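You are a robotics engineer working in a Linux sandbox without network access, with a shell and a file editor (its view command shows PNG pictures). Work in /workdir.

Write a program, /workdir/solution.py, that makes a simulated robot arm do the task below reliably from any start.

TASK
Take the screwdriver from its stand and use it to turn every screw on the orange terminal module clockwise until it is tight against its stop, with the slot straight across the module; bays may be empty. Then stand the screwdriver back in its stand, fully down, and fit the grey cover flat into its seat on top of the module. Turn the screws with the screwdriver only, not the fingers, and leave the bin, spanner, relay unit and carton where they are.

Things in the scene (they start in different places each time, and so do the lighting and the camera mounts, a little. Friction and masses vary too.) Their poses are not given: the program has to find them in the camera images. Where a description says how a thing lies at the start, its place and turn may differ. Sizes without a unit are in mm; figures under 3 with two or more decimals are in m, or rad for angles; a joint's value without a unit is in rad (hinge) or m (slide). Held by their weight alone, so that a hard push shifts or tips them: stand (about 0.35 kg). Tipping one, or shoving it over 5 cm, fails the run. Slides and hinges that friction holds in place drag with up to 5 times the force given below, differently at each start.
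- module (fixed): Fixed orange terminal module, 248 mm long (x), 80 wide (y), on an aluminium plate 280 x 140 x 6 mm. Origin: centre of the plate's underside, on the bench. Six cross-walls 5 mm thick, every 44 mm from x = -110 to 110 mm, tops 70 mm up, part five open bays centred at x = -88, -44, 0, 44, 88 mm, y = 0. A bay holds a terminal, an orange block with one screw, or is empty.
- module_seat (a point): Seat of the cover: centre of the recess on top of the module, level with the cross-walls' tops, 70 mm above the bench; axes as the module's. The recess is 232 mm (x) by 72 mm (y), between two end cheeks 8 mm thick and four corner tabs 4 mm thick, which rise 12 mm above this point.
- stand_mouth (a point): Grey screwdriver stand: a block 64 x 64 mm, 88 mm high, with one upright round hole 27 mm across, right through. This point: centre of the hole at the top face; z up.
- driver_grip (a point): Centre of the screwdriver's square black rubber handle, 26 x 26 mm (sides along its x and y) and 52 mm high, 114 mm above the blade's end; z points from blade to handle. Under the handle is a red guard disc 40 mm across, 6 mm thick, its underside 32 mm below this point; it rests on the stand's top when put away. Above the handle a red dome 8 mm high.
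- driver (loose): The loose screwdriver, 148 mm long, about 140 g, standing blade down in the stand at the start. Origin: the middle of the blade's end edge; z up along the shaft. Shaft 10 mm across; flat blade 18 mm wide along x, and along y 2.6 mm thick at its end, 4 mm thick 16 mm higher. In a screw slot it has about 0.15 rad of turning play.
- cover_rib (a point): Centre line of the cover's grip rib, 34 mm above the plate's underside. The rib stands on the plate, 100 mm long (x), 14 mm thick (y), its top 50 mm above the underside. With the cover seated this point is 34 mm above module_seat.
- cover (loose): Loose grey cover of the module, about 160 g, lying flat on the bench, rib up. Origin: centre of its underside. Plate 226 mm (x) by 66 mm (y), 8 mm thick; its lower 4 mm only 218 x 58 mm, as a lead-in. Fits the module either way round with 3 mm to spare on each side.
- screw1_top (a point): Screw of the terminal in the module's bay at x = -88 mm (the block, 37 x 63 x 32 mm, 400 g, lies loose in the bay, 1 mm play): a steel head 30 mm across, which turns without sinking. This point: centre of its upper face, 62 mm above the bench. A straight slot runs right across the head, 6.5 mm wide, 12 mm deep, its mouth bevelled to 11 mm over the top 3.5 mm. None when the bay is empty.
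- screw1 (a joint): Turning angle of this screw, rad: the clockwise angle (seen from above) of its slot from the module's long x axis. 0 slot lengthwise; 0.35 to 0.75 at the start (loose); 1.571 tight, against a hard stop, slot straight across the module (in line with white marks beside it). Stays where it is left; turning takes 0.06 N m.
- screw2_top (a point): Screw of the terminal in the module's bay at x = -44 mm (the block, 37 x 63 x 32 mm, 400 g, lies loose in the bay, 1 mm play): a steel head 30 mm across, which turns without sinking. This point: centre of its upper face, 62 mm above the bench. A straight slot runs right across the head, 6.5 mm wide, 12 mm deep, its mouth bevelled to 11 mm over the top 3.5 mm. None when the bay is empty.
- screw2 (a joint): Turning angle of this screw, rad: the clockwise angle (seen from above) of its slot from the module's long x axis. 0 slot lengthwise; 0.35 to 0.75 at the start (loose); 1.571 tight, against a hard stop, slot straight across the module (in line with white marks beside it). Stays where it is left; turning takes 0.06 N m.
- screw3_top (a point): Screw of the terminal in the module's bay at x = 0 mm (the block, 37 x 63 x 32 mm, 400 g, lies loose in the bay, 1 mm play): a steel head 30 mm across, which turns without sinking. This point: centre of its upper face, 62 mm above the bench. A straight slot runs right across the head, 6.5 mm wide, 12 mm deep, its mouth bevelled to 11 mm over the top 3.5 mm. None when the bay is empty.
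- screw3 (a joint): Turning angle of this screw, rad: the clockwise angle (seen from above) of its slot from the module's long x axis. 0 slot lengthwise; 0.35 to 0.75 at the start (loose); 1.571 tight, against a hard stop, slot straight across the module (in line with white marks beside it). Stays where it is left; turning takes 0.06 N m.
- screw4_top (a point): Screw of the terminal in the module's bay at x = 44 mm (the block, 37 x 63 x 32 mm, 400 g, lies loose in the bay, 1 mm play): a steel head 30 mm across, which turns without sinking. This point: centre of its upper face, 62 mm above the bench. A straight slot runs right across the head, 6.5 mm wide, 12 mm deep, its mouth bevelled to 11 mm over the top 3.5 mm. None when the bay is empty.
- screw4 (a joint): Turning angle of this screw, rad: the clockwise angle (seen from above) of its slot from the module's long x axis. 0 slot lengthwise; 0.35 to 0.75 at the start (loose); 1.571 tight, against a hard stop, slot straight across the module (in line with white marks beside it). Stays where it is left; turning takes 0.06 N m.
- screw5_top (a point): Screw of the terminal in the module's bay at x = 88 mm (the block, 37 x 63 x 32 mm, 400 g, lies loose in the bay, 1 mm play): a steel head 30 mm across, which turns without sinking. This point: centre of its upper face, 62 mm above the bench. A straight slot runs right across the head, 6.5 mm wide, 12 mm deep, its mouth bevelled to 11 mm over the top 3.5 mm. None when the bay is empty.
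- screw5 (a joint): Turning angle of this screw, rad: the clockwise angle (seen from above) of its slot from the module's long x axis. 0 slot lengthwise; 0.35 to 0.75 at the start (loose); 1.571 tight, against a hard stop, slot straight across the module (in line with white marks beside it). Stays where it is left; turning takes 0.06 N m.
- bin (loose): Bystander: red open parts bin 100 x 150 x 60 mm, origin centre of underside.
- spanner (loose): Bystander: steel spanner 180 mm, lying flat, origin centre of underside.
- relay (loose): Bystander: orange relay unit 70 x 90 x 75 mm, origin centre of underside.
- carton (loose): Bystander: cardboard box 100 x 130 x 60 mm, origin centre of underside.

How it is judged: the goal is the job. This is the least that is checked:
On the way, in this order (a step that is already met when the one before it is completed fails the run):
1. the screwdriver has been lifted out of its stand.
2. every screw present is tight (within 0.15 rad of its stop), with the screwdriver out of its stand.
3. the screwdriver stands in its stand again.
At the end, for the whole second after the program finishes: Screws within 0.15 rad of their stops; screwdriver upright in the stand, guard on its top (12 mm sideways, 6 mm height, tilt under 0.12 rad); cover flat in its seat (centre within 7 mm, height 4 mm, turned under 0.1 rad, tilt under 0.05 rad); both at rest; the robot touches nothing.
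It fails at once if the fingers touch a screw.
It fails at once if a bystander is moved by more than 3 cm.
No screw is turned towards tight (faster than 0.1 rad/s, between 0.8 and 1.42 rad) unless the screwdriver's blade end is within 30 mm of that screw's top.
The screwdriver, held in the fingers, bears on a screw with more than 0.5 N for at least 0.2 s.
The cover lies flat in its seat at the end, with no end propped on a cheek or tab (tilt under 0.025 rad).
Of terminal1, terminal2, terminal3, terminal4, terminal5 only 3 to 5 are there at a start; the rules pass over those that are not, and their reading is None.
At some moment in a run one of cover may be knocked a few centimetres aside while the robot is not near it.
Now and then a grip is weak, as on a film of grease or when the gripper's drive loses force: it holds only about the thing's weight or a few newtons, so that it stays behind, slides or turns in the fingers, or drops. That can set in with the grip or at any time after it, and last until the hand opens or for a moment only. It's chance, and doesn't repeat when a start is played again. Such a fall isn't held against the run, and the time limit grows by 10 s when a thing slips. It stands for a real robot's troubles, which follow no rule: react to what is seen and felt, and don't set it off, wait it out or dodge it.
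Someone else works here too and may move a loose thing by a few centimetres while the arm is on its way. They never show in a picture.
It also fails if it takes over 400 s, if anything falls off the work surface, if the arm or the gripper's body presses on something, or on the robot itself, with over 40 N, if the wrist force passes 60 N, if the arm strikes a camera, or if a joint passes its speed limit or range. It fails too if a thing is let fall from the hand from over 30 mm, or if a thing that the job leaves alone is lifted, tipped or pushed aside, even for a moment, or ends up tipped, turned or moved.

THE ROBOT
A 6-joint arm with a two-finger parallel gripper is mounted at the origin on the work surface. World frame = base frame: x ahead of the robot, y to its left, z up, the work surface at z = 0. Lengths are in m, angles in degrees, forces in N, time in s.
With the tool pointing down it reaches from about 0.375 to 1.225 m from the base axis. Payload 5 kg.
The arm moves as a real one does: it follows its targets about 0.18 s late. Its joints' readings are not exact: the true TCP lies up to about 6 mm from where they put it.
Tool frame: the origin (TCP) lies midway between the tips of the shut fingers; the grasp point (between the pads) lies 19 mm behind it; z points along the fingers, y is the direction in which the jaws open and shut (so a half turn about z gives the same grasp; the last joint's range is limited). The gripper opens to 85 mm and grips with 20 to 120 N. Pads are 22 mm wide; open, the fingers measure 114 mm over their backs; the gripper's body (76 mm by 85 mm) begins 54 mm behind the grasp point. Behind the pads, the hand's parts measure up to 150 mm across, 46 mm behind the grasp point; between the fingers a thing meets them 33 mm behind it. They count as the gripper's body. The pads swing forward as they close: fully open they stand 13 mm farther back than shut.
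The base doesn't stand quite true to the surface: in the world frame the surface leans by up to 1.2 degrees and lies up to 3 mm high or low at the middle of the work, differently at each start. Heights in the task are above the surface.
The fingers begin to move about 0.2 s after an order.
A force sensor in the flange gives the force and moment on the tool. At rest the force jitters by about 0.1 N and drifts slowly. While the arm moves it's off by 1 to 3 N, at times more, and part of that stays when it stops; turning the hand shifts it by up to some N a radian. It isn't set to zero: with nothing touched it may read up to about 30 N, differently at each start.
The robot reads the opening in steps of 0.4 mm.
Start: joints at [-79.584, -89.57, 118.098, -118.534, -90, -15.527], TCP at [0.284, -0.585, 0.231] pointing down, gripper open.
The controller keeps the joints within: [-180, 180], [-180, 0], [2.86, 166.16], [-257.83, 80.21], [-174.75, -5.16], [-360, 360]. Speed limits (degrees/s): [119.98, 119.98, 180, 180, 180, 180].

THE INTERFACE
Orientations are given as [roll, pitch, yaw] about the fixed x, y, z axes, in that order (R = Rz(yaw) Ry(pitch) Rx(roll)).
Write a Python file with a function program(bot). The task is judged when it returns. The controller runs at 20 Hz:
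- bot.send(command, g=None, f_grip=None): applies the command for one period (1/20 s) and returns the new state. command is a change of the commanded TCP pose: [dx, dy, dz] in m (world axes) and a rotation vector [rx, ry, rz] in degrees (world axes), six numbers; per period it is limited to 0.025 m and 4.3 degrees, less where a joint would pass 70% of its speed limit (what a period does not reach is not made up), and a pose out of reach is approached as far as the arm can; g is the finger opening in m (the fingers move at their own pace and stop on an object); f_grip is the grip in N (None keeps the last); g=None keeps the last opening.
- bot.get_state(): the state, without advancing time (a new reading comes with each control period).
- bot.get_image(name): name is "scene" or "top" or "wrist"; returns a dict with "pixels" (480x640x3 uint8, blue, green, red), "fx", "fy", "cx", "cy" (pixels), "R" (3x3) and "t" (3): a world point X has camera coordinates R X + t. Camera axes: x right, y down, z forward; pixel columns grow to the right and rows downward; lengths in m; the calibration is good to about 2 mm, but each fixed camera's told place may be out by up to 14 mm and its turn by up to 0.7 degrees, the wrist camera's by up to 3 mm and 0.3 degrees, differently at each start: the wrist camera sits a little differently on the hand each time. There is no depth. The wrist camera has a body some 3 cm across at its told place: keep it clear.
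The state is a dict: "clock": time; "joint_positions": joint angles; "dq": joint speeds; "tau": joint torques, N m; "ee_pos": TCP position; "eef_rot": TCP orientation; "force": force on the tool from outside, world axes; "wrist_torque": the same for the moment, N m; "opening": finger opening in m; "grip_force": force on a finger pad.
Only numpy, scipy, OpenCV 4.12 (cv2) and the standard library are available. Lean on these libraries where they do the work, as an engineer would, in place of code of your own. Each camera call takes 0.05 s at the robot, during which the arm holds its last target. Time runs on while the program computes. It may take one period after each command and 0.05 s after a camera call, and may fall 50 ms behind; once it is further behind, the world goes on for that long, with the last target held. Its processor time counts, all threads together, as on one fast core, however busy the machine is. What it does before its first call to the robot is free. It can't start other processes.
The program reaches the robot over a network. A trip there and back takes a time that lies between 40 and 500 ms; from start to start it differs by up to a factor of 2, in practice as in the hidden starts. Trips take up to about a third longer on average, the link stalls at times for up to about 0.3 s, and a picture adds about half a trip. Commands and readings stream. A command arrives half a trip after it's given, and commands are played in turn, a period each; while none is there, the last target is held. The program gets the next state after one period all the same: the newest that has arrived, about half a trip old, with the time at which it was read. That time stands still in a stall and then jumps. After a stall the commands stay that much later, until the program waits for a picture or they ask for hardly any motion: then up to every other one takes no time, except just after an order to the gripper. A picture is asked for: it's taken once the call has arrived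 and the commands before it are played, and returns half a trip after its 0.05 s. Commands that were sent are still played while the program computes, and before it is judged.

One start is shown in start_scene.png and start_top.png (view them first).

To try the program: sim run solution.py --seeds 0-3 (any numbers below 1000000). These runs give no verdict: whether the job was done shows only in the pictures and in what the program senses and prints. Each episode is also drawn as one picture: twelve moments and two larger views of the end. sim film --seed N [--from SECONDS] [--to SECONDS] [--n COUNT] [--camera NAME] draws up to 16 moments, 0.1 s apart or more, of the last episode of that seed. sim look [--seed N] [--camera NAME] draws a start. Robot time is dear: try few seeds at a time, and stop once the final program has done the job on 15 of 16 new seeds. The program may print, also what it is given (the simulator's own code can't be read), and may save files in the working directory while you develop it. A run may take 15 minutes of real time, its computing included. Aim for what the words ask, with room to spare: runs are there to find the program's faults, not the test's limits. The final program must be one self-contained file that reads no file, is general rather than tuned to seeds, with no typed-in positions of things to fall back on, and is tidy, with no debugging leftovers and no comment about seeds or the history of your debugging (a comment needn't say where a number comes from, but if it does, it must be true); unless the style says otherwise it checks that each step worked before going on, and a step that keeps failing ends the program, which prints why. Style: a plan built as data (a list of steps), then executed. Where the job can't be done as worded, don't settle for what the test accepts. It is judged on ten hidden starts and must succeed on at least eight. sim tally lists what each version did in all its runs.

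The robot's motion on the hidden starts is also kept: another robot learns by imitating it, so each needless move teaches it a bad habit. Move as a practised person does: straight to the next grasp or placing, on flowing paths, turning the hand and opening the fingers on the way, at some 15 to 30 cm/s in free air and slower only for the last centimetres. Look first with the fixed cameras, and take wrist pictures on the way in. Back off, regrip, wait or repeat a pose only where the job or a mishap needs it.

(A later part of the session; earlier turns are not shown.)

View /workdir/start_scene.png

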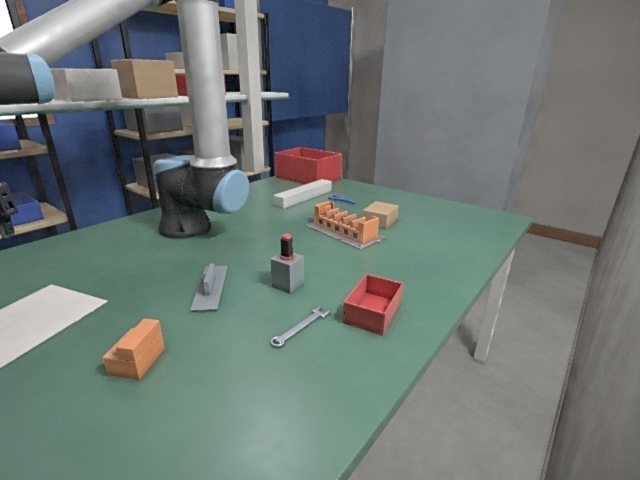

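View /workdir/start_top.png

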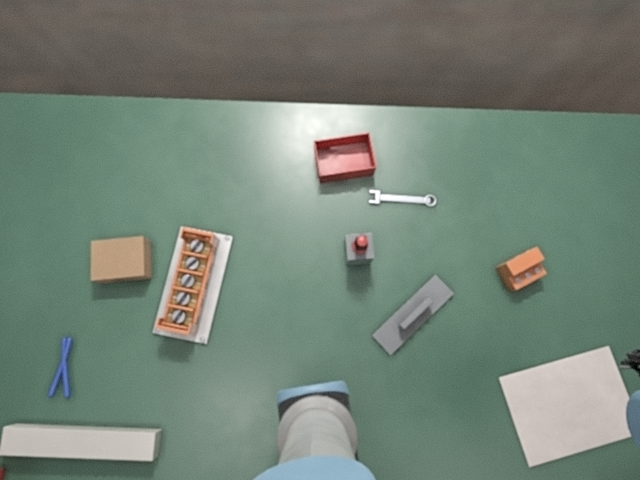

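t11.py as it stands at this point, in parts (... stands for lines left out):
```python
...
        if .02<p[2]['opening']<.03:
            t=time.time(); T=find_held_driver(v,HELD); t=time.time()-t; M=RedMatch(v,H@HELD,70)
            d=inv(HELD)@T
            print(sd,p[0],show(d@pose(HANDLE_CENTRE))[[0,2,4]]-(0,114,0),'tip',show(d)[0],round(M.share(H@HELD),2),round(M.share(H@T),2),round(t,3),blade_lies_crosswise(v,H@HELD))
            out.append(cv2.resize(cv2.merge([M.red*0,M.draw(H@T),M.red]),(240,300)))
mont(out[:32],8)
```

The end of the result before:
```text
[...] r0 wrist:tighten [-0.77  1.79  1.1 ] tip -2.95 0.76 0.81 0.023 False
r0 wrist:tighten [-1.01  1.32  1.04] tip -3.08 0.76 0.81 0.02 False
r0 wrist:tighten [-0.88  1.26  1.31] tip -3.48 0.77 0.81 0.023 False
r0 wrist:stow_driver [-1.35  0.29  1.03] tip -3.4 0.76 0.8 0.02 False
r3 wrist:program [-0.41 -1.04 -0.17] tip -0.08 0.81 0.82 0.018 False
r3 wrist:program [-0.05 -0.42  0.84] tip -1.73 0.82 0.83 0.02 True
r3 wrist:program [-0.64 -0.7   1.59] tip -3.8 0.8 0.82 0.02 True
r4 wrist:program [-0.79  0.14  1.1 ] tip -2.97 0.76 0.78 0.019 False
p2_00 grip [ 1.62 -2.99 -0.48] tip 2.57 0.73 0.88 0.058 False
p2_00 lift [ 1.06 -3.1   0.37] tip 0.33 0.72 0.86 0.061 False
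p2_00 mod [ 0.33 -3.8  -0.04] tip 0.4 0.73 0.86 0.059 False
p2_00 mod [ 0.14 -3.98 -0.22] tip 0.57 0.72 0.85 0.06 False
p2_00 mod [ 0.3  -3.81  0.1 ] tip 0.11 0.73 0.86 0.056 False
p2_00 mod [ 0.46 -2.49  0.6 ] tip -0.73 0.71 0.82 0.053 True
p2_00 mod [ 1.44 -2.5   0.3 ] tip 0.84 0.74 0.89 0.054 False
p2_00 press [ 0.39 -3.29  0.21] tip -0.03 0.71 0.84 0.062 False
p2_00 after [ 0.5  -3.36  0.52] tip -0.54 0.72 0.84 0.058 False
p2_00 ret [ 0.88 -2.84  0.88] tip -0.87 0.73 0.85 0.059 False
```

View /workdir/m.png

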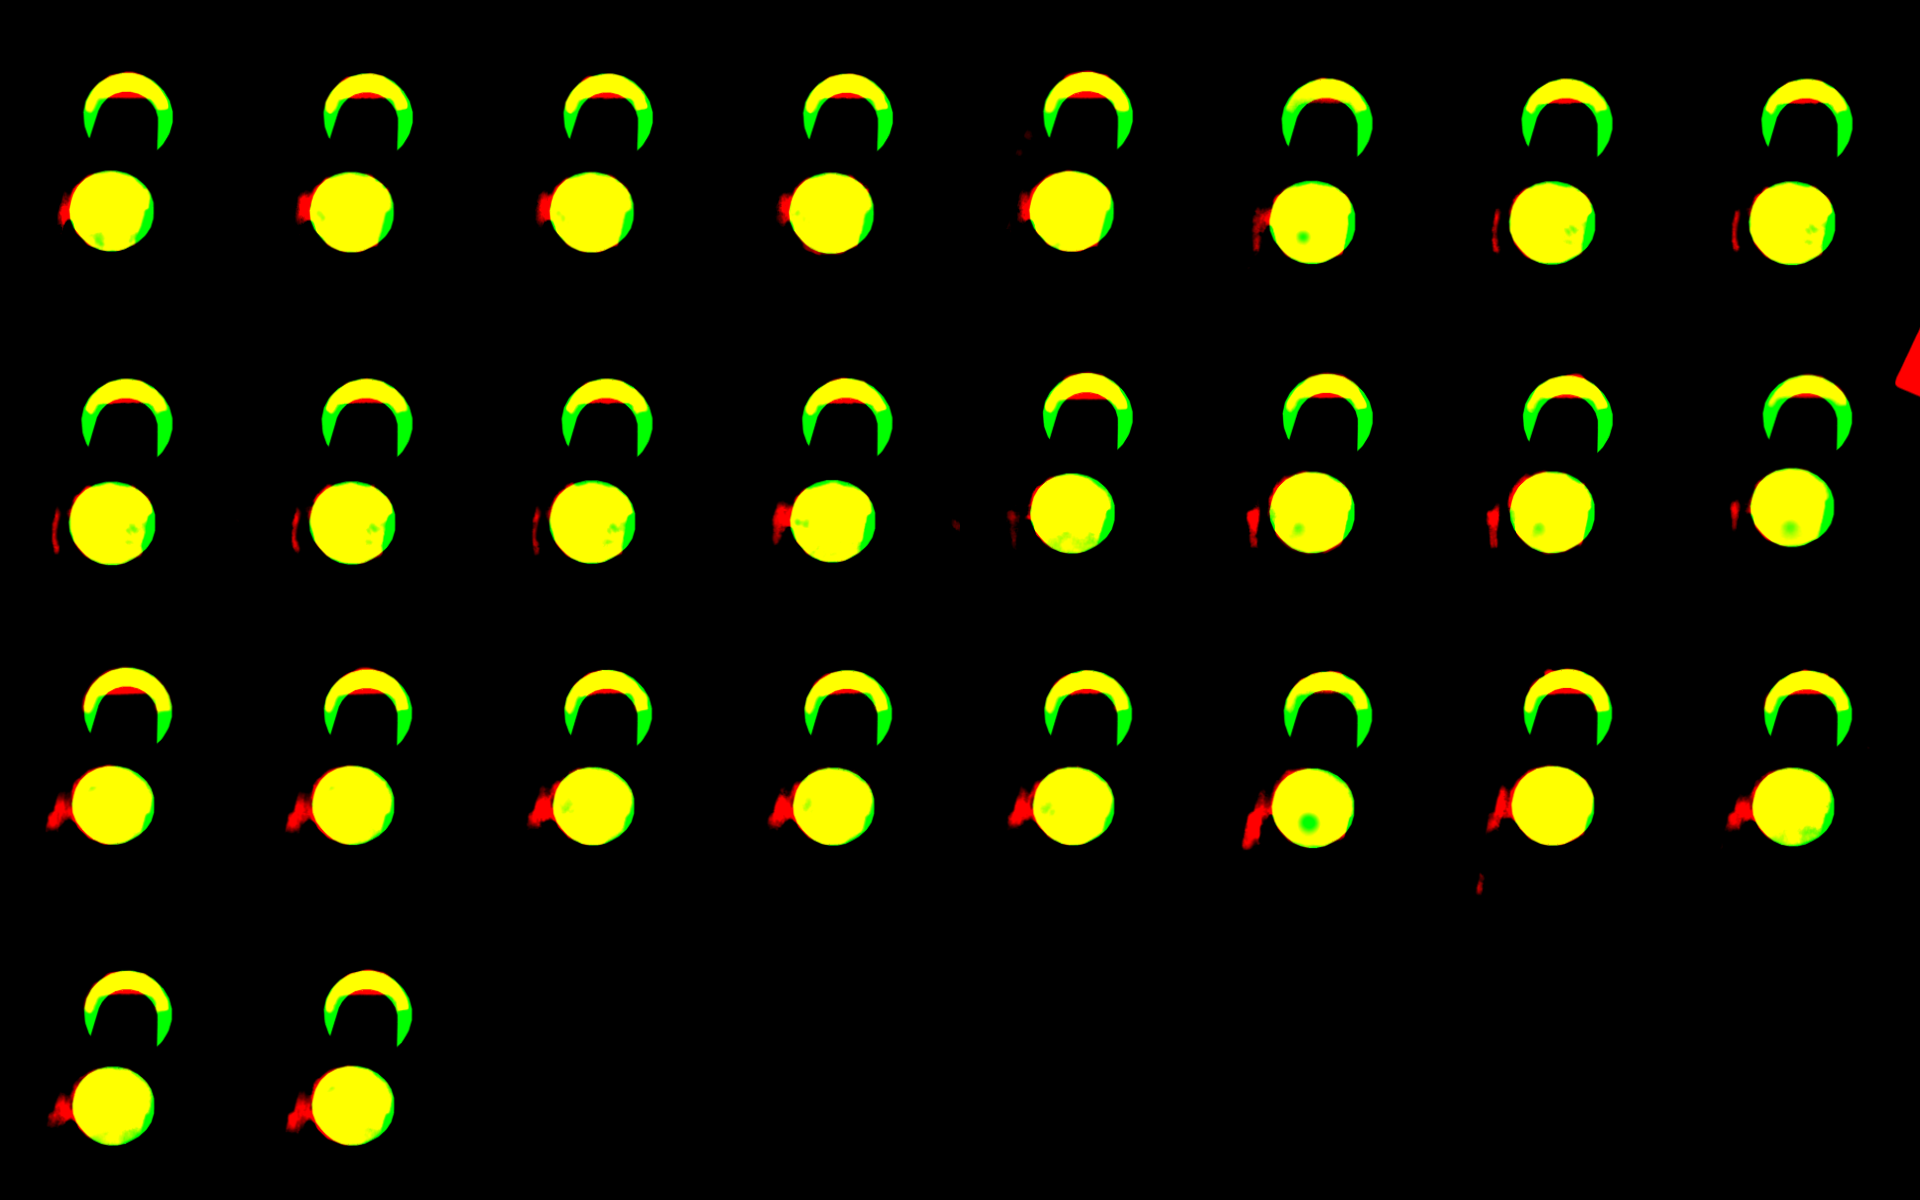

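```bash
cd /workdir; python3 - <<'E'
s=open('a_head.py').read()
a=s.index("HELD_DRIVER = Model"); b=s.index("# The wrist camera's nominal")
s=s[:a]+"\n"+s[b:]
s=s.replace("box((-9, 9), (-5, 5), (0, 82))])","box((-5, 5), (-5, 5), (16, 82)), box((-9, 9), (-2, 2), (0, 16))])")
a=s.index("def find_stand("); b=s.index("def find_standing_driver")
s=s[:a]+'''def find_stand(view, guess):
    """The stand with the screwdriver in it, from a rough guess."""
    grid = span(0.055, 2.5 * MM)
    T = view.search(STAND, turns(guess, 44, 6), grid, grid, span(0.0085, 8 * MM))
    handle = DRIVER_BOXES[1] + STOWED[:3, 3]
    T, quality = view.fit(Model([STAND.edges], [*STAND.boxes, handle], (0, 0, 88)), T, (20, 20, 20), (0.5, 0.5, 10))
    return T if quality > 0.55 else None


def find_stand_again(view, stand):
    """The empty stand, which may have been moved over the bench."""
    T, quality = view.fit(EMPTY_STAND, stand, (2, 2, 0.1), (0.05, 0.05, 1), (3, 2, 2))
    if quality < 0.7:
        grid = span(0.05, 2 * MM)
        T = view.search(EMPTY_STAND, turns(stand, 44, 4), grid, grid, [0.0])
        T, quality = view.fit(EMPTY_STAND, T, (5, 5, 0.1), (0.05, 0.05, 5))
    return T if quality > 0.5 else None


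'''+s[b:]
a=s.index("def find_cover("); b=s.index("Screw = namedtuple")
s=s[:a]+'''def find_cover(view, guess, reach, spin, lean=0.3):
    """The cover near a guess, and how well it matches.  lean: how far it may be tilted, in degrees."""
    grid, near = span(reach, 3 * MM), span(6 * MM, 1.5 * MM)
    T = view.search(COVER, turns(guess, spin, 3), grid, grid, [0.0])
    T = view.search(COVER, turns(T, 2, 1), near, near, span(0.0125, 3 * MM))
    return view.fit(COVER, T, (20, 20, 20), (lean, lean, 5))


def find_held_cover(view, held):
    """The cover's pose in the hand, or None.  Between the pads it can only slide and swing."""
    view.screens = [(S, boxes[:1] if S is not view.hand else boxes) for S, boxes in view.screens]
    T, quality = view.fit(COVER, view.hand @ held, (2, 0.5, 2), (0.2, 0.5, 0.3), (4, 3, 2, 2))
    if quality < 0.7:
        swings = [view.hand @ held @ about(COVER.pivot, pose(rotvec=(0, a * DEG, 0))) for a in span(30, 2)]
        T = view.search(COVER, swings, span(0.03, 1.5 * MM), [0.0], span(0.015, MM) - 0.012)
        T, quality = view.fit(COVER, T, (3, 0.5, 3), (0.2, 3, 0.3), (4, 3, 2, 2))
    return inv(view.hand) @ T if quality > 0.55 else None


'''.replace("    view.screens = [(S, boxes[:1] if S is not view.hand else boxes) for S, boxes in view.screens]\n","")+s[b:]
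s=s.replace("""    angle = angles[np.argmax""","""    angle = angles[np.argmax""")
open('a_head.py','w').write(s)

s=open('a_sil.py').read()
a=s.index("DRIVER_PARTS = "); b=s.index("def red_map")
s=s[:a]+'''DRIVER_PARTS = [
    (np.vstack([arc(r, z, 24)[:, :3] for r, z in ((19, 82.5), (19.8, 85), (19, 88))]), True),
    (np.array([(i * a, j * b, z) for z in (88.5, 139.5) for a, b in ((12, 10), (10, 12))
               for i in (-1, 1) for j in (-1, 1)]) * MM, False),
    (np.vstack([arc(r, z, 24)[:, :3] for r, z in ((12.7, 140), (12.7, 142.5), (10, 146), (5, 148))]), True)]


'''+s[b:]
a=s.index("class RedMatch"); b=s.index("    def cost(self, T)")
s=s[:a]+'''class RedMatch:
    """Compares the screwdriver's red parts, drawn at a pose, with the part of a picture around T."""

    def __init__(self, view, T, margin):
        uv = view.project(np.vstack([points for points, _ in DRIVER_PARTS]), T)
        size = np.array(view.pixels.shape[1::-1])
        self.corner = np.clip(uv.min(0) - margin, 0, size - 10).astype(int)
        end = np.clip(uv.max(0) + margin, self.corner + 10, size).astype(int)
        self.view = view
        self.red = red_map(view)[self.corner[1]:end[1], self.corner[0]:end[0]].copy()
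        self.covered = np.zeros_like(self.red)

    def fill(self, canvas, points, T, value):
        uv = np.clip(self.view.project(points, T) - self.corner, -2000, 2000)
        cv2.fillConvexPoly(canvas, cv2.convexHull((uv * 16).astype(np.int32)), value, cv2.LINE_AA, 4)

    def ignore(self, points, T):
        self.fill(self.covered, points, T, 255)
        self.red = cv2.subtract(self.red, self.covered)

    def draw(self, T):
        canvas, eye = np.zeros_like(self.red), self.view.eye(T)[2]
        for points, red in sorted(DRIVER_PARTS, key=lambda part: -max(part[0][0, 2] - eye, eye - part[0][-1, 2])):
            self.fill(canvas, points, T, 255 * red)
        return cv2.subtract(canvas, self.covered)

'''+s[b:]
s=s.replace("""    centre = apply(held, HANDLE_CENTRE)
""","""    for side in (-1, 1):   # the fingers
        match.ignore(np.array([(11, side * y, z) for y in (12, 45) for z in (-70, -1)]) * MM, view.hand)
    centre = apply(held, HANDLE_CENTRE)
""").replace("match.share(view.hand @ held) < 0.75","match.share(view.hand @ held) < 0.8")
s=s.replace("def blade_lies_crosswise",'''def red_rays(view):
    """Lines of sight to the small red patches of a picture."""
    red = cv2.morphologyEx((red_map(view) > 127).astype(np.uint8), cv2.MORPH_CLOSE, np.ones((5, 5)))
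    _, _, stats, centres = cv2.connectedComponentsWithStats(red)
    rays = [inv(view.K @ view.E[:3, :3]) @ (*centre, 1) for centre, (_, _, w, h, area) in zip(centres[1:], stats[1:])
            if area > 20 and max(w, h) < 90]
    return [ray / norm(ray) for ray in rays]


def driver_along(centre, axis):
    """The screwdriver with its handle at centre and its z along axis; its x is the side that faces up."""
    z = axis / norm(axis)
    y = np.cross(z, (0.02, 0, 1))
    y /= norm(y)
    T = np.eye(4)
    T[:3, :3], T[:3, 3] = np.column_stack([np.cross(y, z), y, z]), centre
    return T @ pose(-HANDLE_CENTRE)


def fit_free_driver(views, T):
    """Match the screwdriver to several pictures; returns its pose and the worst picture's agreement."""
    matches = [RedMatch(view, T, 25) for view in views]
    centre, axis = apply(T, HANDLE_CENTRE), T[:3, 2]

    def moved(x):
        return driver_along(centre + x[:3] * MM, axis + T[:3, :2] @ x[3:] * DEG)

    x = np.zeros(5)
    for step in (4, 1.5):
        x = descend(lambda x: sum(match.cost(moved(x)) for match in matches), x, [step] * 5)
    return moved(x), min(match.share(moved(x)) for match in matches)


def find_free_driver(first, second):
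    """The screwdriver lying anywhere: two red patches as far apart as guard and dome, in both pictures."""
    a, b = first.eye(np.eye(4)), second.eye(np.eye(4))
    points = []
    for u, v in product(red_rays(first), red_rays(second)):
        s, t = np.linalg.lstsq(np.column_stack([u, -v]), b - a, rcond=None)[0]
        if norm(a + s * u - b - t * v) < 8 * MM and -0.03 < a[2] + s * u[2] < 0.22:
            points.append((a + s * u + b + t * v) / 2)
    fits = [fit_free_driver((first, second), driver_along((guard + dome) / 2, dome - guard))
            for guard, dome in permutations(points, 2) if 0.04 < norm(dome - guard) < 0.08]
    T, quality = max(fits, key=lambda fit: fit[1], default=(None, 0))
    return T if quality > 0.55 else None


def blade_lies_crosswise''')
open('a_sil.py','w').write(s)
E
sed -i 's/^from collections import Counter, namedtuple/&\nfrom itertools import permutations, product/' a_head.py
cat > a_job.py <<'E'

# ---------------------------------------------------------------- motion

FAST, BRISK, SLOW, CREEP, FEEL = 0.27, 0.15, 0.05, 0.018, 0.007   # m/s
SPIN = 75 * DEG                                                   # rad/s

Leg = namedtuple("Leg", "goal speed spin", defaults=(FAST, SPIN))


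class Arm:
    """Streams smooth paths and keeps track of the commanded pose of the hand."""

    def __init__(self, bot):
        self.bot = bot
        self.state = bot.get_state()
        self.target = self.measured()
        self.order = {}

    @property
    def opening(self):
        return self.state["opening"]

    def measured(self):
        turn = Rotation.from_euler("xyz", self.state["eef_rot"], degrees=True)
        return pose(self.state["ee_pos"], rotvec=turn.as_rotvec())

    def fingers(self, opening, force=None):
        """Order the fingers with the next command."""
        self.order = {"g": opening, "f_grip": force}

    def send(self, step=np.zeros(6)):
        self.state = self.bot.send([*step[:3], *step[3:] / DEG], **self.order)
        self.order = {}
        self.target = pose(self.target[:3, 3] + step[:3], rotvec=step[3:]) @ pose(rotvec=rotvec_of(self.target))

    def move(self, *legs, until=None, blend=0.35):
        """Run through the legs with rounded corners.  Stops and returns True once until() holds."""
        def difference(A, B):
            return np.r_[B[:3, 3] - A[:3, 3], rotvec_of(B @ inv(A))]

        times, path, start = [0.0], [np.zeros(6)], self.target
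        for leg in legs:
            step = difference(start, leg.goal)
            times.append(times[-1] + max(norm(step[:3]) / leg.speed, norm(step[3:]) / leg.spin, 1e-6))
            path.append(path[-1] + step)
            start = leg.goal
        if times[-1] < 0.1 * PERIOD:
            return False
        ticks = np.arange(np.ceil(times[-1] / PERIOD) + 1) * PERIOD
        window = np.hanning(round(blend / PERIOD) + 2)[1:-1]
        steps = np.column_stack([np.convolve(np.diff(np.interp(ticks, times, axis)), window / window.sum())
                                 for axis in np.transpose(path)])
        for i, step in enumerate(steps, 1):
            self.send(step if i < len(steps) else difference(self.target, start))
            if until and until():
                return True
        return False

    def travel(self, goal, clearance):
        """Go to goal, rising first if the way there would be lower than clearance."""
        legs = [Leg(goal)]
        if self.target[2, 3] < clearance - 5 * MM and norm((goal - self.target)[:2, 3]) > 0.02:
            legs.insert(0, Leg(at_height(self.target, clearance)))
        self.move(*legs)

    def wait(self, until, limit):
        for _ in range(round(limit / PERIOD)):
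            if until():
                break
            self.send()

    def pushed(self, limit):
        """A test for an upward force on the tool, over what the sensor reads now."""
        zero = self.state["force"][2]
        return lambda: self.state["force"][2] - zero > limit

    def back_off(self, height):
        """Take the load off at once, then rise."""
        self.send(np.array([0, 0, np.clip(self.state["ee_pos"][2] - self.target[2, 3] + 2 * MM, 0, 0.02), 0, 0, 0]))
        self.move(Leg(up(height) @ self.target, BRISK), blend=0.15)

    def grip(self):
        """Close the fingers; returns the width they stop at."""
        self.fingers(0.0, GRIP_FORCE)
        self.send()
        self.wait(lambda: self.state["grip_force"] > 0.6 * GRIP_FORCE or self.opening < 2 * MM, 1.6)
        return self.opening

    def release(self, opening=OPEN):
        clear = min(self.opening + 5 * MM, opening - 2 * MM)
        self.fingers(opening)
        self.send()
        self.wait(lambda: self.opening > clear, 1.6)


# ---------------------------------------------------------------- the job

GRIP_FORCE = 40
HANDLE_WIDTH, RIB_WIDTH = 0.026, 0.014
DRIVER_GRASP = up(0.097) @ DOWN    # the hand in the screwdriver's frame
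COVER_GRASP = up(0.017) @ DOWN
# The screwdriver in the hand: the fingers hold it leaning a little towards one of them.
DRIVER_HELD = inv(DRIVER_GRASP) @ about(HANDLE_CENTRE, pose(rotvec=(0.6 * DEG, 0, 0)))
ABOVE_DRIVER = 0.185               # a height that clears the screwdriver in its stand
ABOVE_THINGS = 0.100               # a height that clears everything else

TIGHT = np.pi / 2
TIGHT_TOLERANCE = 0.09             # in a picture
BLADE_LAG = 14 * DEG               # the hand leads a turning screw by at least this
MOST_LAG = 32 * DEG
STOP_TORQUE = 0.09                 # N m over the turning torque
SLOT_DEPTH, BLADE_DEPTH = 12 * MM, 8 * MM
HOP = 22 * MM                      # the blade's height over the heads between screws

MOST_TRIES = 4
TIME_LIMIT = 370


class Mishap(Exception):
    """A step did not work.  remedy lists the steps to run before it is tried again."""

    def __init__(self, why, *remedy):
        super().__init__(why)
        self.remedy = list(remedy)


def cover_gap(cover, point, half=(0.113, 0.033)):
    """Distance over the bench from a point to a rectangle in the cover's frame."""
    return norm(np.maximum(np.abs(apply(inv(cover), point)[:2]) - half, 0))


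class Job:
    def __init__(self, bot):
        self.bot = bot
        self.arm = Arm(bot)
        self.start = self.arm.target
        self.mount = None
        self.module = self.stand = self.cover = None
        self.screws = {}
        self.held = None            # the held thing's pose in the hand
        self.seen_held = None       # the screwdriver's, as the camera saw it last
        self.lost_at = None         # the hand's pose when something left it
        self.blade_yaw = None       # the blade's likely heading in the stand
        self.proven = False         # whether the blade has entered a slot since the last grasp
        self.blocked = 0
        self.lag = BLADE_LAG

    # ---- seeing

    def look(self):
        """A wrist picture, with the camera's mount corrected and the hand screened off."""
        view = View(self.bot.get_image("wrist"))
        self.arm.state = self.bot.get_state()
        view.hand = inv(MOUNT @ view.E)
        if self.mount is None:
            self.mount = camera_mount(view)
            if self.mount is None:
                raise Mishap("the gripper does not show in the wrist picture")
        view.E = inv(view.hand @ self.mount)
        view.screens = [(view.hand, hand_boxes(self.arm.opening))]
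        return view

    def holding(self, T):
        """The hand's pose that puts the held thing at T."""
        return T @ inv(self.held)

    def on_bench(self, T, height=0.0):
        """T laid parallel to the bench, whose lean is the module's."""
        bench = pose(self.stand[:3, 3], rotvec=rotvec_of(self.module))
        local = inv(bench) @ T
        return bench @ pose((*local[:2, 3], height), yaw_of(local))

    def driver_gone(self):
        return self.arm.opening < HANDLE_WIDTH - 5 * MM

    def note_loss(self):
        self.lost_at, self.held = self.arm.measured(), None

    def watch_driver(self, view, loose=False):
        """Follow the screwdriver in the hand.  Returns whether it has slipped; held is None if it is gone."""
        seen = None if self.driver_gone() else find_held_driver(view, self.held, loose)
        if seen is None:
            self.note_loss()
            return True
        fresh = self.seen_held is None
        change = inv(self.held if fresh else self.seen_held) @ seen
        slipped = abs(change[2, 3]) > 3 * MM or abs(change[0, 3]) > (5.5 if fresh else 4) * MM
        if slipped or loose:
            self.held = seen
        if slipped or fresh:
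            self.seen_held = seen
        view.screens.append((view.hand @ self.held, DRIVER_BOXES))
        return slipped

    def read_screws(self, view):
        for x in BAYS:
            screw = read_bay(view, self.module, x)
            if screw is not False:
                self.screws[x] = screw

    def loose_screws(self):
        return [x for x in BAYS if self.screws[x] and self.screws[x].angle < TIGHT - TIGHT_TOLERANCE]

    def survey(self):
        view = View(self.bot.get_image("top"))
        self.module, self.stand, self.cover = spot_module(view), spot_stand(view), spot_cover(view)
        if self.module is None or self.stand is None:
            raise Mishap("the module or the stand does not show in the top picture")
        self.module, _ = view.fit(MODULE, self.module, (5, 5, 1), (0.1, 0.1, 3), (3, 2))
        self.screws = dict.fromkeys(BAYS)
        self.read_screws(view)

    # ---- the screwdriver and its stand

    def take_driver(self):
        arm = self.arm
        first = self.blade_yaw is None
        arm.fingers(OPEN)
        arm.travel(pose(self.stand[:3, 3] + (0.005, 0.012, 0.21)) @ DOWN, ABOVE_DRIVER)
        arm.wait(lambda: abs(arm.opening - OPEN) < 0.5 * MM, 1.5)
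        view = self.look()
        stand = find_stand(view, self.stand)
        if stand is None:
            raise Mishap("the stand does not show in the wrist picture")
        if first:   # the top camera's error is much the same for all things
            error = pose(stand[:3, 3] - self.stand[:3, 3])
            self.module = error @ self.module
            self.cover = None if self.cover is None else error @ self.cover
            self.blade_yaw = yaw_of(stand)
        self.stand = stand
        driver = find_standing_driver(view, stand)
        if driver is None:
            self.lost_at = arm.target if self.lost_at is None else self.lost_at
            raise Mishap("the screwdriver is not in its stand", *RESCUE)
        driver = turned_towards(pose(driver[:3, 3], yaw_of(driver)), wrap(self.blade_yaw, np.pi), np.pi / 2)
        self.blade_yaw = yaw_of(driver)
        grasp = driver @ DRIVER_GRASP
        if arm.move(Leg(up(0.068) @ grasp), Leg(up(0.012) @ grasp, BRISK), Leg(grasp, SLOW), until=arm.pushed(15)):
            arm.back_off(0.07)
            raise Mishap("the fingers met something on the way to the handle")
        if abs(arm.grip() - HANDLE_WIDTH) > 2.5 * MM:
            arm.release()
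            arm.move(Leg(up(0.09) @ grasp))
            raise Mishap("the fingers did not close on the handle's flats")
        self.held, self.seen_held, self.proven = DRIVER_HELD, None, False

    def lift_driver(self):
        """Draw the screwdriver straight out, and see that the blade is clear before going sideways."""
        arm = self.arm
        arm.move(Leg(up(0.008) @ arm.target, BRISK), Leg(up(GUARD + 0.024) @ arm.target), until=self.driver_gone)
        view = self.look()
        if self.watch_driver(view):
            if self.held is None:
                raise Mishap("the screwdriver stayed behind", ("take_driver",))
            raise Mishap("the screwdriver slid in the fingers", ("stow_driver",), ("take_driver",))
        if blade_lies_crosswise(view, view.hand @ self.held):
            raise Mishap("the blade lies crosswise in the hand", *REGRASP_ACROSS)

    def choose_other_flats(self):
        self.blade_yaw += np.pi / 2

    def go_to_stand(self):
        """Carry the screwdriver upright to above the hole, turning the hand towards its next task."""
        arm = self.arm
        if self.held is None:
            return
        driver = arm.target @ self.held
        slanted = self.held[2, 2] > -0.9
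        if slanted:   # the hand has to lean away from the robot's base
            yaw = np.arctan2(self.stand[1, 3], self.stand[0, 3])
        elif self.loose_screws() or self.cover is None:
            yaw = 0.0
        else:
            yaw = yaw_of(driver) + wrap(yaw_of(self.cover) - yaw_of(driver), np.pi) / 2
        hover = self.holding(pose(self.stand[:3, 3] + (0, 0, STAND_TOP + 0.026), yaw))
        if slanted:
            midway = pose((arm.target[:3, 3] + hover[:3, 3]) / 2, (yaw_of(arm.target) + yaw) / 2) @ DOWN
            legs = [Leg(at_height(arm.target, 0.2)), Leg(at_height(midway, 0.26)), Leg(up(0.02) @ hover), Leg(hover)]
        else:
            legs = [Leg(at_height(between(arm.target, hover, 0.05), hover[2, 3] - 0.008)), Leg(hover)]
        if arm.move(*legs, until=self.driver_gone):
            return self.note_loss()
        view = self.look()
        self.watch_driver(view, slanted)
        stand = find_stand_again(view, self.stand)
        if stand is None and self.held is not None:
            raise Mishap("the stand does not show in the wrist picture")
        self.stand = self.stand if stand is None else stand

    def stow_driver(self):
        """Lower the screwdriver from above the hole and let go."""
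        arm = self.arm
        if self.held is None:
            return
        driver = arm.target @ self.held
        home = self.holding(pose(apply(self.stand, STOWED[:3, 3]), yaw_of(driver)))
        height = driver[2, 3] - apply(self.stand, STOWED[:3, 3])[2]
        arm.move(Leg(up(height) @ home, BRISK))
        entry = SLOW if self.proven else CREEP
        profile = ((GUARD + 0.005, BRISK), (GUARD - 0.004, entry), (0.008, BRISK), (0.003, SLOW), (0.0003, CREEP))
        if arm.move(*[Leg(up(h) @ home, speed) for h, speed in profile if h < height], until=arm.pushed(10)):
            if arm.state["ee_pos"][2] - home[2, 3] > 6 * MM:
                arm.back_off(0.02)
                raise Mishap("the blade missed the stand's hole", ("go_to_stand",))
            arm.back_off(0.0)
        arm.release()
        self.blade_yaw, self.held, self.lost_at = yaw_of(driver), None, None
        arm.move(Leg(arm.target @ up(-0.092)))

    def check_stowed(self):
        arm = self.arm
        if self.lost_at is not None:
            arm.fingers(OPEN)
            arm.travel(pose(self.stand[:3, 3] + (0, 0, 0.21)) @ DOWN, 0.21)
        elif tilt_of(arm.target @ DOWN) > 20 * DEG:
            arm.travel(pose(self.stand[:3, 3] + (0, 0, 0.21)) @ DOWN, 0.21)
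        if find_standing_driver(self.look(), self.stand) is None:
            self.lost_at = arm.target if self.lost_at is None else self.lost_at
            raise Mishap("the screwdriver is not in its stand", *RESCUE)

    def pick_up_driver(self):
        """Find a dropped screwdriver and take it by the handle, the hand leaning at most 30 degrees."""
        arm = self.arm
        arm.fingers(OPEN)
        views = []
        for side in (-0.06, 0.06):
            arm.travel(pose((self.lost_at[0, 3], self.lost_at[1, 3] + side, 0.36)) @ DOWN, 0.25)
            views.append(self.look())
        driver = find_free_driver(*views)
        if driver is None:   # the next try looks a little farther off
            self.lost_at = pose(np.random.default_rng().uniform(-0.1, 0.1, 3)) @ self.lost_at
            raise Mishap("the dropped screwdriver is not to be seen")
        grasp = self.rescue_grasp(driver)
        arm.move(Leg(at_height(pose(arm.target[:3, 3], yaw_of(grasp) / 2) @ DOWN, 0.33)),
                 Leg(at_height(grasp @ up(-0.1), 0.28)), Leg(grasp @ up(-0.1)))
        driver, quality = fit_free_driver(views + [self.look()], driver)
        if quality < 0.45:
            arm.move(Leg(at_height(pose(arm.target[:3, 3], yaw_of(grasp) / 2) @ DOWN, 0.3)))
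            raise Mishap("the dropped screwdriver is not where it seemed to be")
        grasp = self.rescue_grasp(driver)
        stopped = arm.move(Leg(grasp @ up(-0.045), BRISK), Leg(grasp, CREEP), until=arm.pushed(6))
        if stopped:
            arm.back_off(0.0)
        gripped = abs(arm.grip() - HANDLE_WIDTH) < 4 * MM
        self.held, self.seen_held, self.proven = inv(arm.target) @ driver, None, False
        self.held[1, 3] = 0
        if not gripped:
            arm.release()
        if not gripped or arm.move(Leg(arm.target @ up(-0.1), BRISK), until=self.driver_gone):
            self.note_loss()
            arm.move(Leg(at_height(arm.target, 0.25)), Leg(at_height(pose(grasp[:3, 3], yaw_of(grasp) / 2) @ DOWN, 0.3)))
            raise Mishap("the dropped screwdriver could not be gripped")

    def rescue_grasp(self, driver):
        """The hand on a lying screwdriver's handle, drawn back until the finger tips clear what is below."""
        slant = np.clip(tilt_of(driver) - 30 * DEG, 0, 65 * DEG)
        grasp = driver @ about(HANDLE_CENTRE, pose(rotvec=(0, slant, 0))) @ DRIVER_GRASP
        over_module = cover_gap(self.module, grasp[:3, 3], (0.124, 0.04)) < 0.02 and grasp[2, 3] > 0.045
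        floor = apply(self.module, (0, 0, SEAT + 2 * MM))[2] if over_module else self.on_bench(grasp)[2, 3] + 3 * MM
        lowest = grasp[2, 3] - 0.011 * abs(grasp[2, 0])
        return grasp @ up(min(0, (floor - lowest) / grasp[2, 2]))

    # ---- the screws

    def over_screw(self, x, height, angle=None):
        screw = self.screws[x]
        angle = screw.angle if angle is None else angle
        return self.holding(self.module @ pose(screw.offset + (0, 0, height), -angle))

    def blade_in_module(self, hand):
        return inv(self.module) @ hand @ self.held

    def dropped(self):
        """The mishap of a screwdriver that has left the hand away from its stand."""
        if self.held is not None:
            self.note_loss()
        again = FETCH + [("go_to_module",)] if self.loose_screws() else []
        return Mishap("the screwdriver dropped", *RESCUE, *again)

    def go_to_module(self):
        arm = self.arm
        loose = self.loose_screws()
        if self.proven or self.held is None:
            return
        above = self.module @ pose((loose[0] if loose else 0, 0, SCREW_TOP + 0.048), -0.55)
        if arm.move(Leg(self.holding(above)), until=self.driver_gone):
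            raise self.dropped()
        view = self.look()
        slipped = self.watch_driver(view)
        module = find_module(view, self.module)
        if module is not None:
            self.module = module
            self.read_screws(view)
        if self.held is None:
            raise self.dropped()
        if module is None:
            raise Mishap("the module does not show in the wrist picture")
        if slipped and self.loose_screws():
            raise Mishap("the screwdriver slid in the fingers", ("regrip", self.loose_screws()[0]))

    def enter_slot(self, x):
        """Hop to a screw and lower the blade into its slot, by feel if this grasp is still untried."""
        arm = self.arm
        blade = self.blade_in_module(arm.target)[:3, 3] - self.screws[x].offset
        hop = HOP - 4 * MM if norm(blade[:2]) > 8 * MM else np.clip(blade[2], 3 * MM, HOP - 4 * MM)
        legs = [Leg(self.over_screw(x, hop), BRISK), Leg(self.over_screw(x, 2.5 * MM), SLOW)]
        if blade[2] < hop - 2 * MM:
            legs.insert(0, Leg(up(hop - blade[2]) @ arm.target, BRISK))
        if not self.proven:
            legs.append(Leg(self.over_screw(x, -3 * MM), FEEL))
        pushed = arm.pushed(9)
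        if arm.move(*legs, Leg(self.over_screw(x, -BLADE_DEPTH), CREEP),
                    until=lambda: pushed() or self.driver_gone(), blend=0.25):
            self.entry_failed(x)
        return pushed

    def entry_failed(self, x):
        arm = self.arm
        if self.driver_gone():
            raise self.dropped()
        arm.back_off(0.0)
        self.proven = False
        self.blocked += 1
        self.leave_slot(x, -yaw_of(self.blade_in_module(arm.target)))
        if self.blocked % 2:
            raise Mishap("the blade missed the slot")
        raise Mishap("the blade missed the slot again", ("go_to_stand",), *REGRASP_ACROSS, ("lift_driver",),
                     ("go_to_module",))

    def turn_screw(self, x, pushed):
        """Turn until the torque rises at the stop.  Returns whether it did."""
        arm = self.arm
        start, zero = self.screws[x].angle, arm.state["wrist_torque"][2]
        running, readings = [], []

        def at_stop():
            angle = -yaw_of(self.blade_in_module(arm.measured()))
            torque = arm.state["wrist_torque"][2] - zero
            readings.append(angle)
            if start + 25 * DEG < angle < TIGHT + 6 * DEG:
                running.append(torque)
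            return angle > TIGHT + 6 * DEG and torque > (np.median(running) if running else 0.3) + STOP_TORQUE

        def twisted():
            return arm.opening > HANDLE_WIDTH + 2 * MM

        def jammed():
            return arm.state["wrist_torque"][2] - zero > 0.8 or pushed() and readings[-1] < start + 10 * DEG

        quick = [Leg(self.over_screw(x, -BLADE_DEPTH, a), spin=60 * DEG)
                 for a in np.linspace(start, TIGHT + self.lag, 4)[1:]]
        last = Leg(self.over_screw(x, -BLADE_DEPTH, TIGHT + MOST_LAG), spin=10 * DEG)
        stopped = arm.move(*quick, last, blend=0.2, until=lambda: at_stop() or twisted() or jammed())
        if twisted():
            arm.move(Leg(self.over_screw(x, -BLADE_DEPTH, readings[-1] - 8 * DEG)), blend=0.2)
            raise Mishap("the handle turned in the fingers", ("regrip", x))
        if stopped and not at_stop():
            self.entry_failed(x)
        if stopped:
            self.lag = max(BLADE_LAG, readings[-1] - TIGHT - 4 * DEG)
        return stopped

    def leave_slot(self, x, angle):
        """Ease the blade to an angle, lift it and look at the screwdriver, the module and the screws."""
        arm = self.arm
        height = self.blade_in_module(arm.target)[2, 3] - SCREW_TOP
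        arm.move(Leg(self.over_screw(x, height, angle)), Leg(self.over_screw(x, HOP, angle), 0.09), blend=0.25)
        view = self.look()
        slipped = self.watch_driver(view)
        if self.held is None:
            raise self.dropped()
        module, quality = view.fit(MODULE, self.module, (1, 1, 1), (0.2, 0.2, 0.3), (4, 3, 2, 2))
        if quality > 0.6:
            self.module = module
            self.read_screws(view)
        if slipped:
            raise Mishap("the screwdriver slid in the fingers", ("regrip", x))

    def tighten(self, x):
        if x not in self.loose_screws():
            return
        felt = self.turn_screw(x, self.enter_slot(x))
        self.screws[x] = self.screws[x]._replace(angle=TIGHT)
        self.proven, self.blocked = felt, 0
        self.leave_slot(x, TIGHT + 3 * DEG)
        if x in self.loose_screws():
            raise Mishap("the screw is not tight yet", *([] if felt else [("regrip", x)]))

    def regrip(self, x):
        """Stand the screwdriver in a slot, held loosely between the pads, and take it afresh."""
        arm = self.arm
        if self.held is None or self.seen_held is None or not self.screws[x]:
            return
        blade = self.blade_in_module(arm.target)
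        if blade[2, 3] > SCREW_TOP - 3 * MM or norm((blade[:3, 3] - self.screws[x].offset)[:2]) > 0.012:
            self.proven = False
            self.enter_slot(x)
            blade = self.blade_in_module(arm.target)
        upright = self.module @ pose(blade[:3, 3], yaw_of(blade))
        arm.move(Leg(self.holding(upright), SLOW))
        arm.release(HANDLE_WIDTH + 0.014)
        self.held, self.seen_held = DRIVER_HELD, None
        arm.move(Leg(self.holding(upright @ up(SCREW_TOP - SLOT_DEPTH - blade[2, 3])), BRISK), blend=0.2)
        if abs(arm.grip() - HANDLE_WIDTH) > 5 * MM:
            raise self.dropped()
        self.leave_slot(x, -yaw_of(blade))

    def check_screws(self):
        loose = self.loose_screws()
        if loose:
            raise Mishap("a screw is still loose", *[("tighten", x) for x in loose])

    # ---- the cover

    def take_cover(self):
        arm = self.arm
        if self.cover is None:
            raise Mishap("the cover's place is not known", ("search_cover",))
        raised = (inv(self.on_bench(self.cover)) @ self.cover)[2, 3] > 0.04
        guess = turned_towards(self.cover if raised else self.on_bench(self.cover),
                               np.clip(yaw_of(arm.target), -1.2, 1.2), np.pi)
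        hover = guess @ up(ABOVE_THINGS) @ DOWN
        arm.fingers(OPEN)
        arm.move(*self.over_the_stand(arm.target, hover, (0.02, 0.04), 0.0), Leg(hover))
        cover, quality = find_cover(self.look(), guess, 0.075, 30, 3 if raised else 0.3)
        if quality < 0.6:
            raise Mishap("the cover does not show in the wrist picture", ("search_cover",))
        self.cover = cover
        # Open wide if there is room; next to the stand, open less and take the rib off centre.
        options = [(0.0, 0.062), (0.0, 0.038), (0.03, 0.038), (-0.03, 0.038)]
        room = [cover_gap(cover @ pose((along, 0, 0)), self.stand[:3, 3], (0.02, 0.038 + opening / 2))
                for along, opening in options]
        along, opening = options[np.argmax(np.minimum(room, 0.045))]
        self.held = inv(pose((along, 0, 0)) @ COVER_GRASP)
        grasp = self.holding(cover)
        arm.fingers(opening)
        if arm.move(Leg(grasp @ up(-0.045), BRISK), Leg(grasp @ up(-0.01), 0.1), Leg(grasp, SLOW), until=arm.pushed(15)):
            arm.back_off(0.06)
            raise Mishap("the fingers met something on the way to the rib")
        if abs(arm.grip() - RIB_WIDTH) > 3 * MM:
            arm.release()
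            arm.move(Leg(up(0.06) @ grasp))
            raise Mishap("the fingers did not close on the rib")

    def over_the_stand(self, start, goal, half, hang):
        """Legs that keep a rectangle, hanging under the hand, above the screwdriver on the way to goal."""
        way = [between(start, goal, share) for share in np.linspace(0, 1, 21)]
        near = [T for T in way if cover_gap(T, self.stand[:3, 3], half) < 0.06]
        return [Leg(at_height(T, max(T[2, 3], ABOVE_DRIVER + hang))) for T in near[:1] + near[-1:]]

    def cover_gone(self):
        return self.arm.opening < RIB_WIDTH - 5 * MM

    def cover_lost(self):
        self.note_loss()
        nearby = norm((self.lost_at - self.cover)[:2, 3]) < 0.05
        return Mishap("the cover left the fingers", *([] if nearby else [("search_cover",)]), ("take_cover",))

    def fit_cover(self):
        arm = self.arm
        if self.held is None:
            return
        seat = turned_towards(self.module, yaw_of(arm.target @ self.held), np.pi) @ up(SEAT)
        hang = self.held[2, 3]
        hover = self.holding(seat @ up(0.036))
        lifted = at_height(arm.target, max(arm.target[2, 3], ABOVE_THINGS + hang))
        reach = 0.113 + abs(self.held[0, 3])
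        if arm.move(Leg(between(arm.target, lifted, 0.08), BRISK), Leg(lifted),
                    *self.over_the_stand(lifted, hover, (reach, 0.033), hang),
                    Leg(at_height(hover, max(hover[2, 3], hover[2, 3]))), until=self.cover_gone):
            raise self.cover_lost()
        seen = find_held_cover(self.look(), self.held)
        if self.cover_gone():
            raise self.cover_lost()
        if seen is not None and norm((inv(self.held) @ seen @ pose((0.1, 0, 0)))[:3, 3] - (0.1, 0, 0)) > 2.5 * MM:
            self.held = seen
        home = self.holding(seat)
        pushed = arm.pushed(8)
        if arm.move(Leg(up(0.018) @ home, BRISK), Leg(up(0.004) @ home, 0.03), Leg(up(0.0003) @ home, CREEP),
                    until=lambda: pushed() or self.cover_gone()) and not self.cover_gone():
            propped = arm.state["ee_pos"][2] - home[2, 3] > 5 * MM
            arm.back_off(0.02 if propped else 0.0)
            if propped:
                raise Mishap("the cover caught on the seat's rim")
        arm.release()
        self.held, self.cover = None, seat
        arm.move(Leg(up(0.1) @ home))

    def check_cover(self):
        seat = turned_towards(self.module, yaw_of(self.cover), np.pi) @ up(SEAT)
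        view = self.look()
        view.screens.append((self.module, MODULE.boxes[2:]))
        cover, quality = view.fit(COVER, seat, (3, 3, 3), (0.5, 1, 1), (5, 3, 2, 2))
        off = inv(seat) @ cover
        if quality > 0.65 and np.abs(off[:3, 3]).max() < 4 * MM and tilt_of(off) < 1.8 * DEG:
            return
        self.lost_at = self.arm.target
        self.cover = seat @ up(6 * MM)
        raise Mishap("the cover is not flat in its seat", ("take_cover",), ("fit_cover",))

    def search_cover(self):
        """Look for the cover from high above where it was last, else with the top camera."""
        arm = self.arm
        arm.fingers(OPEN)
        last = self.cover if self.lost_at is None else self.lost_at
        if last is not None:
            arm.travel(pose((*last[:2, 3], 0.3)) @ DOWN, 0.22)
            view = self.look()
            finds = [find_cover(view, self.on_bench(pose(last[:3, 3]), height), 0.12, 90, lean)
                     for height, lean in ((0.0, 0.3), (SEAT + 8 * MM, 3))]
            self.cover, quality = max(finds, key=lambda find: find[1])
            self.lost_at = None
            if quality > 0.65:
                return
        arm.travel(self.start, 0.22)
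        self.cover = spot_cover(View(self.bot.get_image("top")))
        if self.cover is None:
            raise Mishap("the cover is not to be seen lying rib up")


# ---------------------------------------------------------------- the plan

FETCH = [("take_driver",), ("lift_driver",)]
PUT_BACK = [("go_to_stand",), ("stow_driver",)]
RESCUE = [("pick_up_driver",), *PUT_BACK]
REGRASP_ACROSS = [("stow_driver",), ("choose_other_flats",), ("take_driver",)]

PLAN = [
    ("survey",),
    *FETCH,
    ("go_to_module",),
    *[("tighten", x) for x in BAYS],
    ("check_screws",),
    *PUT_BACK,
    ("check_stowed",),
    ("take_cover",),
    ("fit_cover",),
    ("check_cover",),
]


def program(bot):
    job = Job(bot)
    steps, failures = list(PLAN), Counter()
    while steps:
        step = steps.pop(0)
        try:
            getattr(job, step[0])(*step[1:])
        except Mishap as mishap:
            failures[step] += 1
            now = job.arm.state["clock"]
            print(f"{now:.1f} s, {step[0]}: {mishap}")
            if failures[step] >= MOST_TRIES or now > TIME_LIMIT:
                print(f"Giving up: {step[0]} keeps failing, as {mishap}.")
                return
            steps[:0] = mishap.remedy + [step]
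    print("Done: the screws are tight, the screwdriver is in its stand and the cover is seated.")
E
cat > spy.py <<'E'

def _spy():
    G=globals(); f=lambda T:np.r_[T[:3,3]/MM,rotvec_of(T)/DEG].round(1).tolist()
    def wrapf(name,show):
        o=G[name]
        def w(*a,**k):
            r=o(*a,**k); print('  .',name,show(r,*a)); return r
        G[name]=w
    wrapf('find_held_driver',lambda r,v,h,*a: None if r is None else [f(inv(h)@r)[i] for i in (0,2,4)])
    wrapf('find_held_cover',lambda r,v,h: None if r is None else f(inv(h)@r))
    wrapf('find_cover',lambda r,v,g,*a:(f(inv(g)@r[0]),round(float(r[1]),2)))
    wrapf('find_free_driver',lambda r,*a:None if r is None else f(r@pose(HANDLE_CENTRE)))
    wrapf('fit_free_driver',lambda r,*a:(f(r[0]@pose(HANDLE_CENTRE)),round(tilt_of(r[0])/DEG),round(float(r[1]),2)))
    o=Job.read_screws
    def rs(s,v):
        o(s,v); print('  . screws',[x and round(x.angle/DEG) for x in s.screws.values()],'lag',round(s.lag/DEG),'t',round(s.arm.state['clock'],1))
    Job.read_screws=rs
_spy()
E
sed -i 's/cat a_head.py a_job.py > solution.py; cat solution.py/cat a_head.py a_sil.py a_job.py > solution.py; cat solution.py spy.py/' go.sh; cat a_head.py a_sil.py a_job.py > solution.py; sed -i 's/round(M.share(H@HELD),2),round(M.share(H@T),2),//' t11.py; python3 t11.py r7 r0 r3 r4 | cut -c1-90; ./go.sh 1-4
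```

```text
[   0.     -1.19   96.99 -179.4     0.      0.  ]
r7 wrist:go_to_module [ 0.25 -0.07  1.27] tip -2.28 0.027 False
r7 wrist:tighten [-0.12 -0.36  0.76] tip -1.63 0.021 False
r7 wrist:tighten [-0.31 -0.24  1.23] tip -2.76 0.02 False
r7 wrist:tighten [0.2  0.81 1.27] tip -2.33 0.025 False
r7 wrist:stow_driver [ 0.3  -0.12  1.11] tip -1.91 0.02 False
r0 wrist:go_to_module [-0.91  1.54  1.55] tip -4.0 0.025 False
r0 wrist:tighten [-0.79  2.12  2.09] tip -4.95 0.021 True
r0 wrist:tighten [-0.83  2.16  1.81] tip -4.43 0.021 False
r0 wrist:tighten [-0.89  2.06  1.75] tip -4.37 0.028 False
r0 wrist:tighten [-0.85  1.72  1.76] tip -4.35 0.027 False
r0 wrist:tighten [-0.66  1.91  2.14] tip -4.91 0.021 False
r0 wrist:stow_driver [-1.11  0.96  1.83] tip -4.75 0.022 False
r3 wrist:program [-0.43 -0.39  0.99] tip -2.39 0.02 False
r3 wrist:program [-0.29 -0.21  1.65] tip -3.57 0.019 True
r3 wrist:program [-0.41 -0.13  2.35] tip -5.09 0.024 True
r4 wrist:program [-0.66  0.77  1.7 ] tip -4.05 0.02 False
seed 1: ran (32.84 s, 0.36 s of it while the program computed)
  peaks (forces smoothed over 0.04 s; joint_speed as a share of its limit): {'wrist_N': 32.87, 'joint_speed': 0.31}
  printed:
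      . screws [33, 44, 23, 30, 30] lag 14 t 0.0
      . find_held_driver [-6.6, 2.6, 3.3]
    7.3 s, lift_driver: the screwdriver slid in the fingers
      . find_held_driver [-6.3, 1.9, 3.2]
    15.3 s, lift_driver: the screwdriver slid in the fingers
      . find_held_driver [-6.1, 1.9, 3.1]
    23.3 s, lift_driver: the screwdriver slid in the fingers
      . find_held_driver [-6.6, 2.2, 3.2]
    31.4 s, lift_driver: the screwdriver slid in the fingers
    Giving up: lift_driver keeps failing, as the screwdriver slid in the fingers.
    REC 7f7a69
seed 2: stopped at 54.25 s: the force at the wrist passed 60 N (54.25 s, 1.04 s of it while the program computed)
  peaks (forces smoothed over 0.04 s; joint_speed as a share of its limit): {'wrist_N': 61.24, 'joint_speed': 0.42}; upsets: ['cover knocked at 44.2 s', 'cover was moved 19 mm at 44.4 s']
  printed:
      . screws [35, 29, 33, 33, 40] lag 14 t 0.0
      . find_held_driver [-4.0, 0.8, 1.6]
      . find_held_driver [-4.9, 0.4, 1.7]
      . screws [35, 30, 32, 33, 40] lag 14 t 9.0
      . find_held_driver [-5.0, 1.4, 1.8]
      . screws [92, 29, 32, 34, 41] lag 20 t 15.0
      . find_held_driver [-5.0, 1.7, 1.8]
      . screws [93, 93, 32, 34, 41] lag 18 t 20.7
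      . find_held_driver [-5.0, 1.3, 1.7]
      . screws [91, 92, 91, 34, 40] lag 16 t 26.2
      . find_held_driver [-5.1, 1.0, 1.7]
      . screws [91, 91, 91, 91, 40] lag 16 t 31.9
      . find_held_driver [-4.7, 1.2, 1.4]
      . screws [91, 91, 91, 91, 92] lag 17 t 37.4
      . find_held_driver [-5.1, 2.1, 1.9]
      . find_cover ([41.9, -2.4, -1.4, 0.3, 0.0, -3.3], 0.63)
      . find_held_cover [-9.3, 0.2, 0.6, 0.0, 0.5, 0.0]
    52.0 s, fit_cover: the cover caught on the seat's rim
      . find_held_cover [-24.2, -0.1, 0.5, -0.0, -2.1, 0.0]
    REC 1e9e88
seed 3: ran (57.26 s, 0.78 s of it while the program computed)
  peaks (forces smoothed over 0.04 s; joint_speed as a share of its limit): {'wrist_N': 8.42, 'joint_speed': 0.4}; upsets: ['cover was moved 25 mm at 3.6 s', 'cover knocked at 36.5 s']
  printed:
      . screws [26, 33, 29, 36, 35] lag 14 t 0.0
    6.9 s, take_driver: the fingers did not close on the handle's flats
      . find_held_driver [-1.5, 0.4, 0.6]
      . find_held_driver [-2.3, -0.1, 0.9]
      . screws [25, 34, 26, 37, 37] lag 14 t 13.1
      . find_held_driver [-2.1, 0.2, 0.6]
      . screws [91, 34, 26, 37, 37] lag 18 t 18.9
      . find_held_driver [-2.0, 0.1, 0.5]
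      . screws [90, 94, 26, 36, 36] lag 17 t 24.1
      . find_held_driver [-2.2, 0.1, 0.7]
      . screws [90, 93, 93, 36, 36] lag 16 t 29.6
      . find_held_driver [-2.3, 0.2, 0.7]
      . screws [90, 92, 91, 93, 36] lag 17 t 34.9
      . find_held_driver [-2.2, 1.2, 0.9]
      . screws [90, 92, 92, 92, 94] lag 17 t 40.2
      . find_held_driver [-2.5, 0.6, 0.9]
      . find_cover ([-72.2, 31.2, -1.3, -0.2, 0.1, 2.5], 0.99)
      . find_held_cover [-0.4, 0.4, -0.7, 0.2, 0.1, 0.0]
    Done: the screws are tight, the screwdriver is in its stand and the cover is seated.
    REC 906ea4
seed 4: ran (52.43 s, 0.67 s of it while the program computed)
  peaks (forces smoothed over 0.04 s; joint_speed as a share of its limit): {'wrist_N': 4.44, 'joint_speed': 0.42}
  printed:
      . screws [26, 43, 31, 35, None] lag 14 t 0.0
      . find_held_driver [-4.1, 1.3, 1.6]
      . find_held_driver [-4.9, 1.7, 2.2]
      . screws [27, 42, 31, 35, None] lag 14 t 10.4
      . find_held_driver [-5.0, 1.9, 2.4]
      . screws [95, 41, 32, 36, None] lag 17 t 16.4
      . find_held_driver [-5.1, 1.8, 2.3]
      . screws [91, 91, 31, 36, None] lag 20 t 22.4
      . find_held_driver [-4.9, 1.3, 2.2]
      . screws [91, 93, 89, 36, None] lag 18 t 28.2
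      . find_held_driver [-4.2, 1.0, 1.8]
      . screws [91, 93, 92, 91, None] lag 21 t 34.5
      . find_held_driver [-6.1, 1.6, 2.8]
      . find_cover ([-3.8, -1.6, -2.0, -0.2, -0.1, 0.4], 0.77)
      . find_held_cover [-0.1, 0.6, 2.1, 0.1, -0.5, -0.0]
    Done: the screws are tight, the screwdriver is in its stand and the cover is seated.
    REC 6f2bbe
4 run
```

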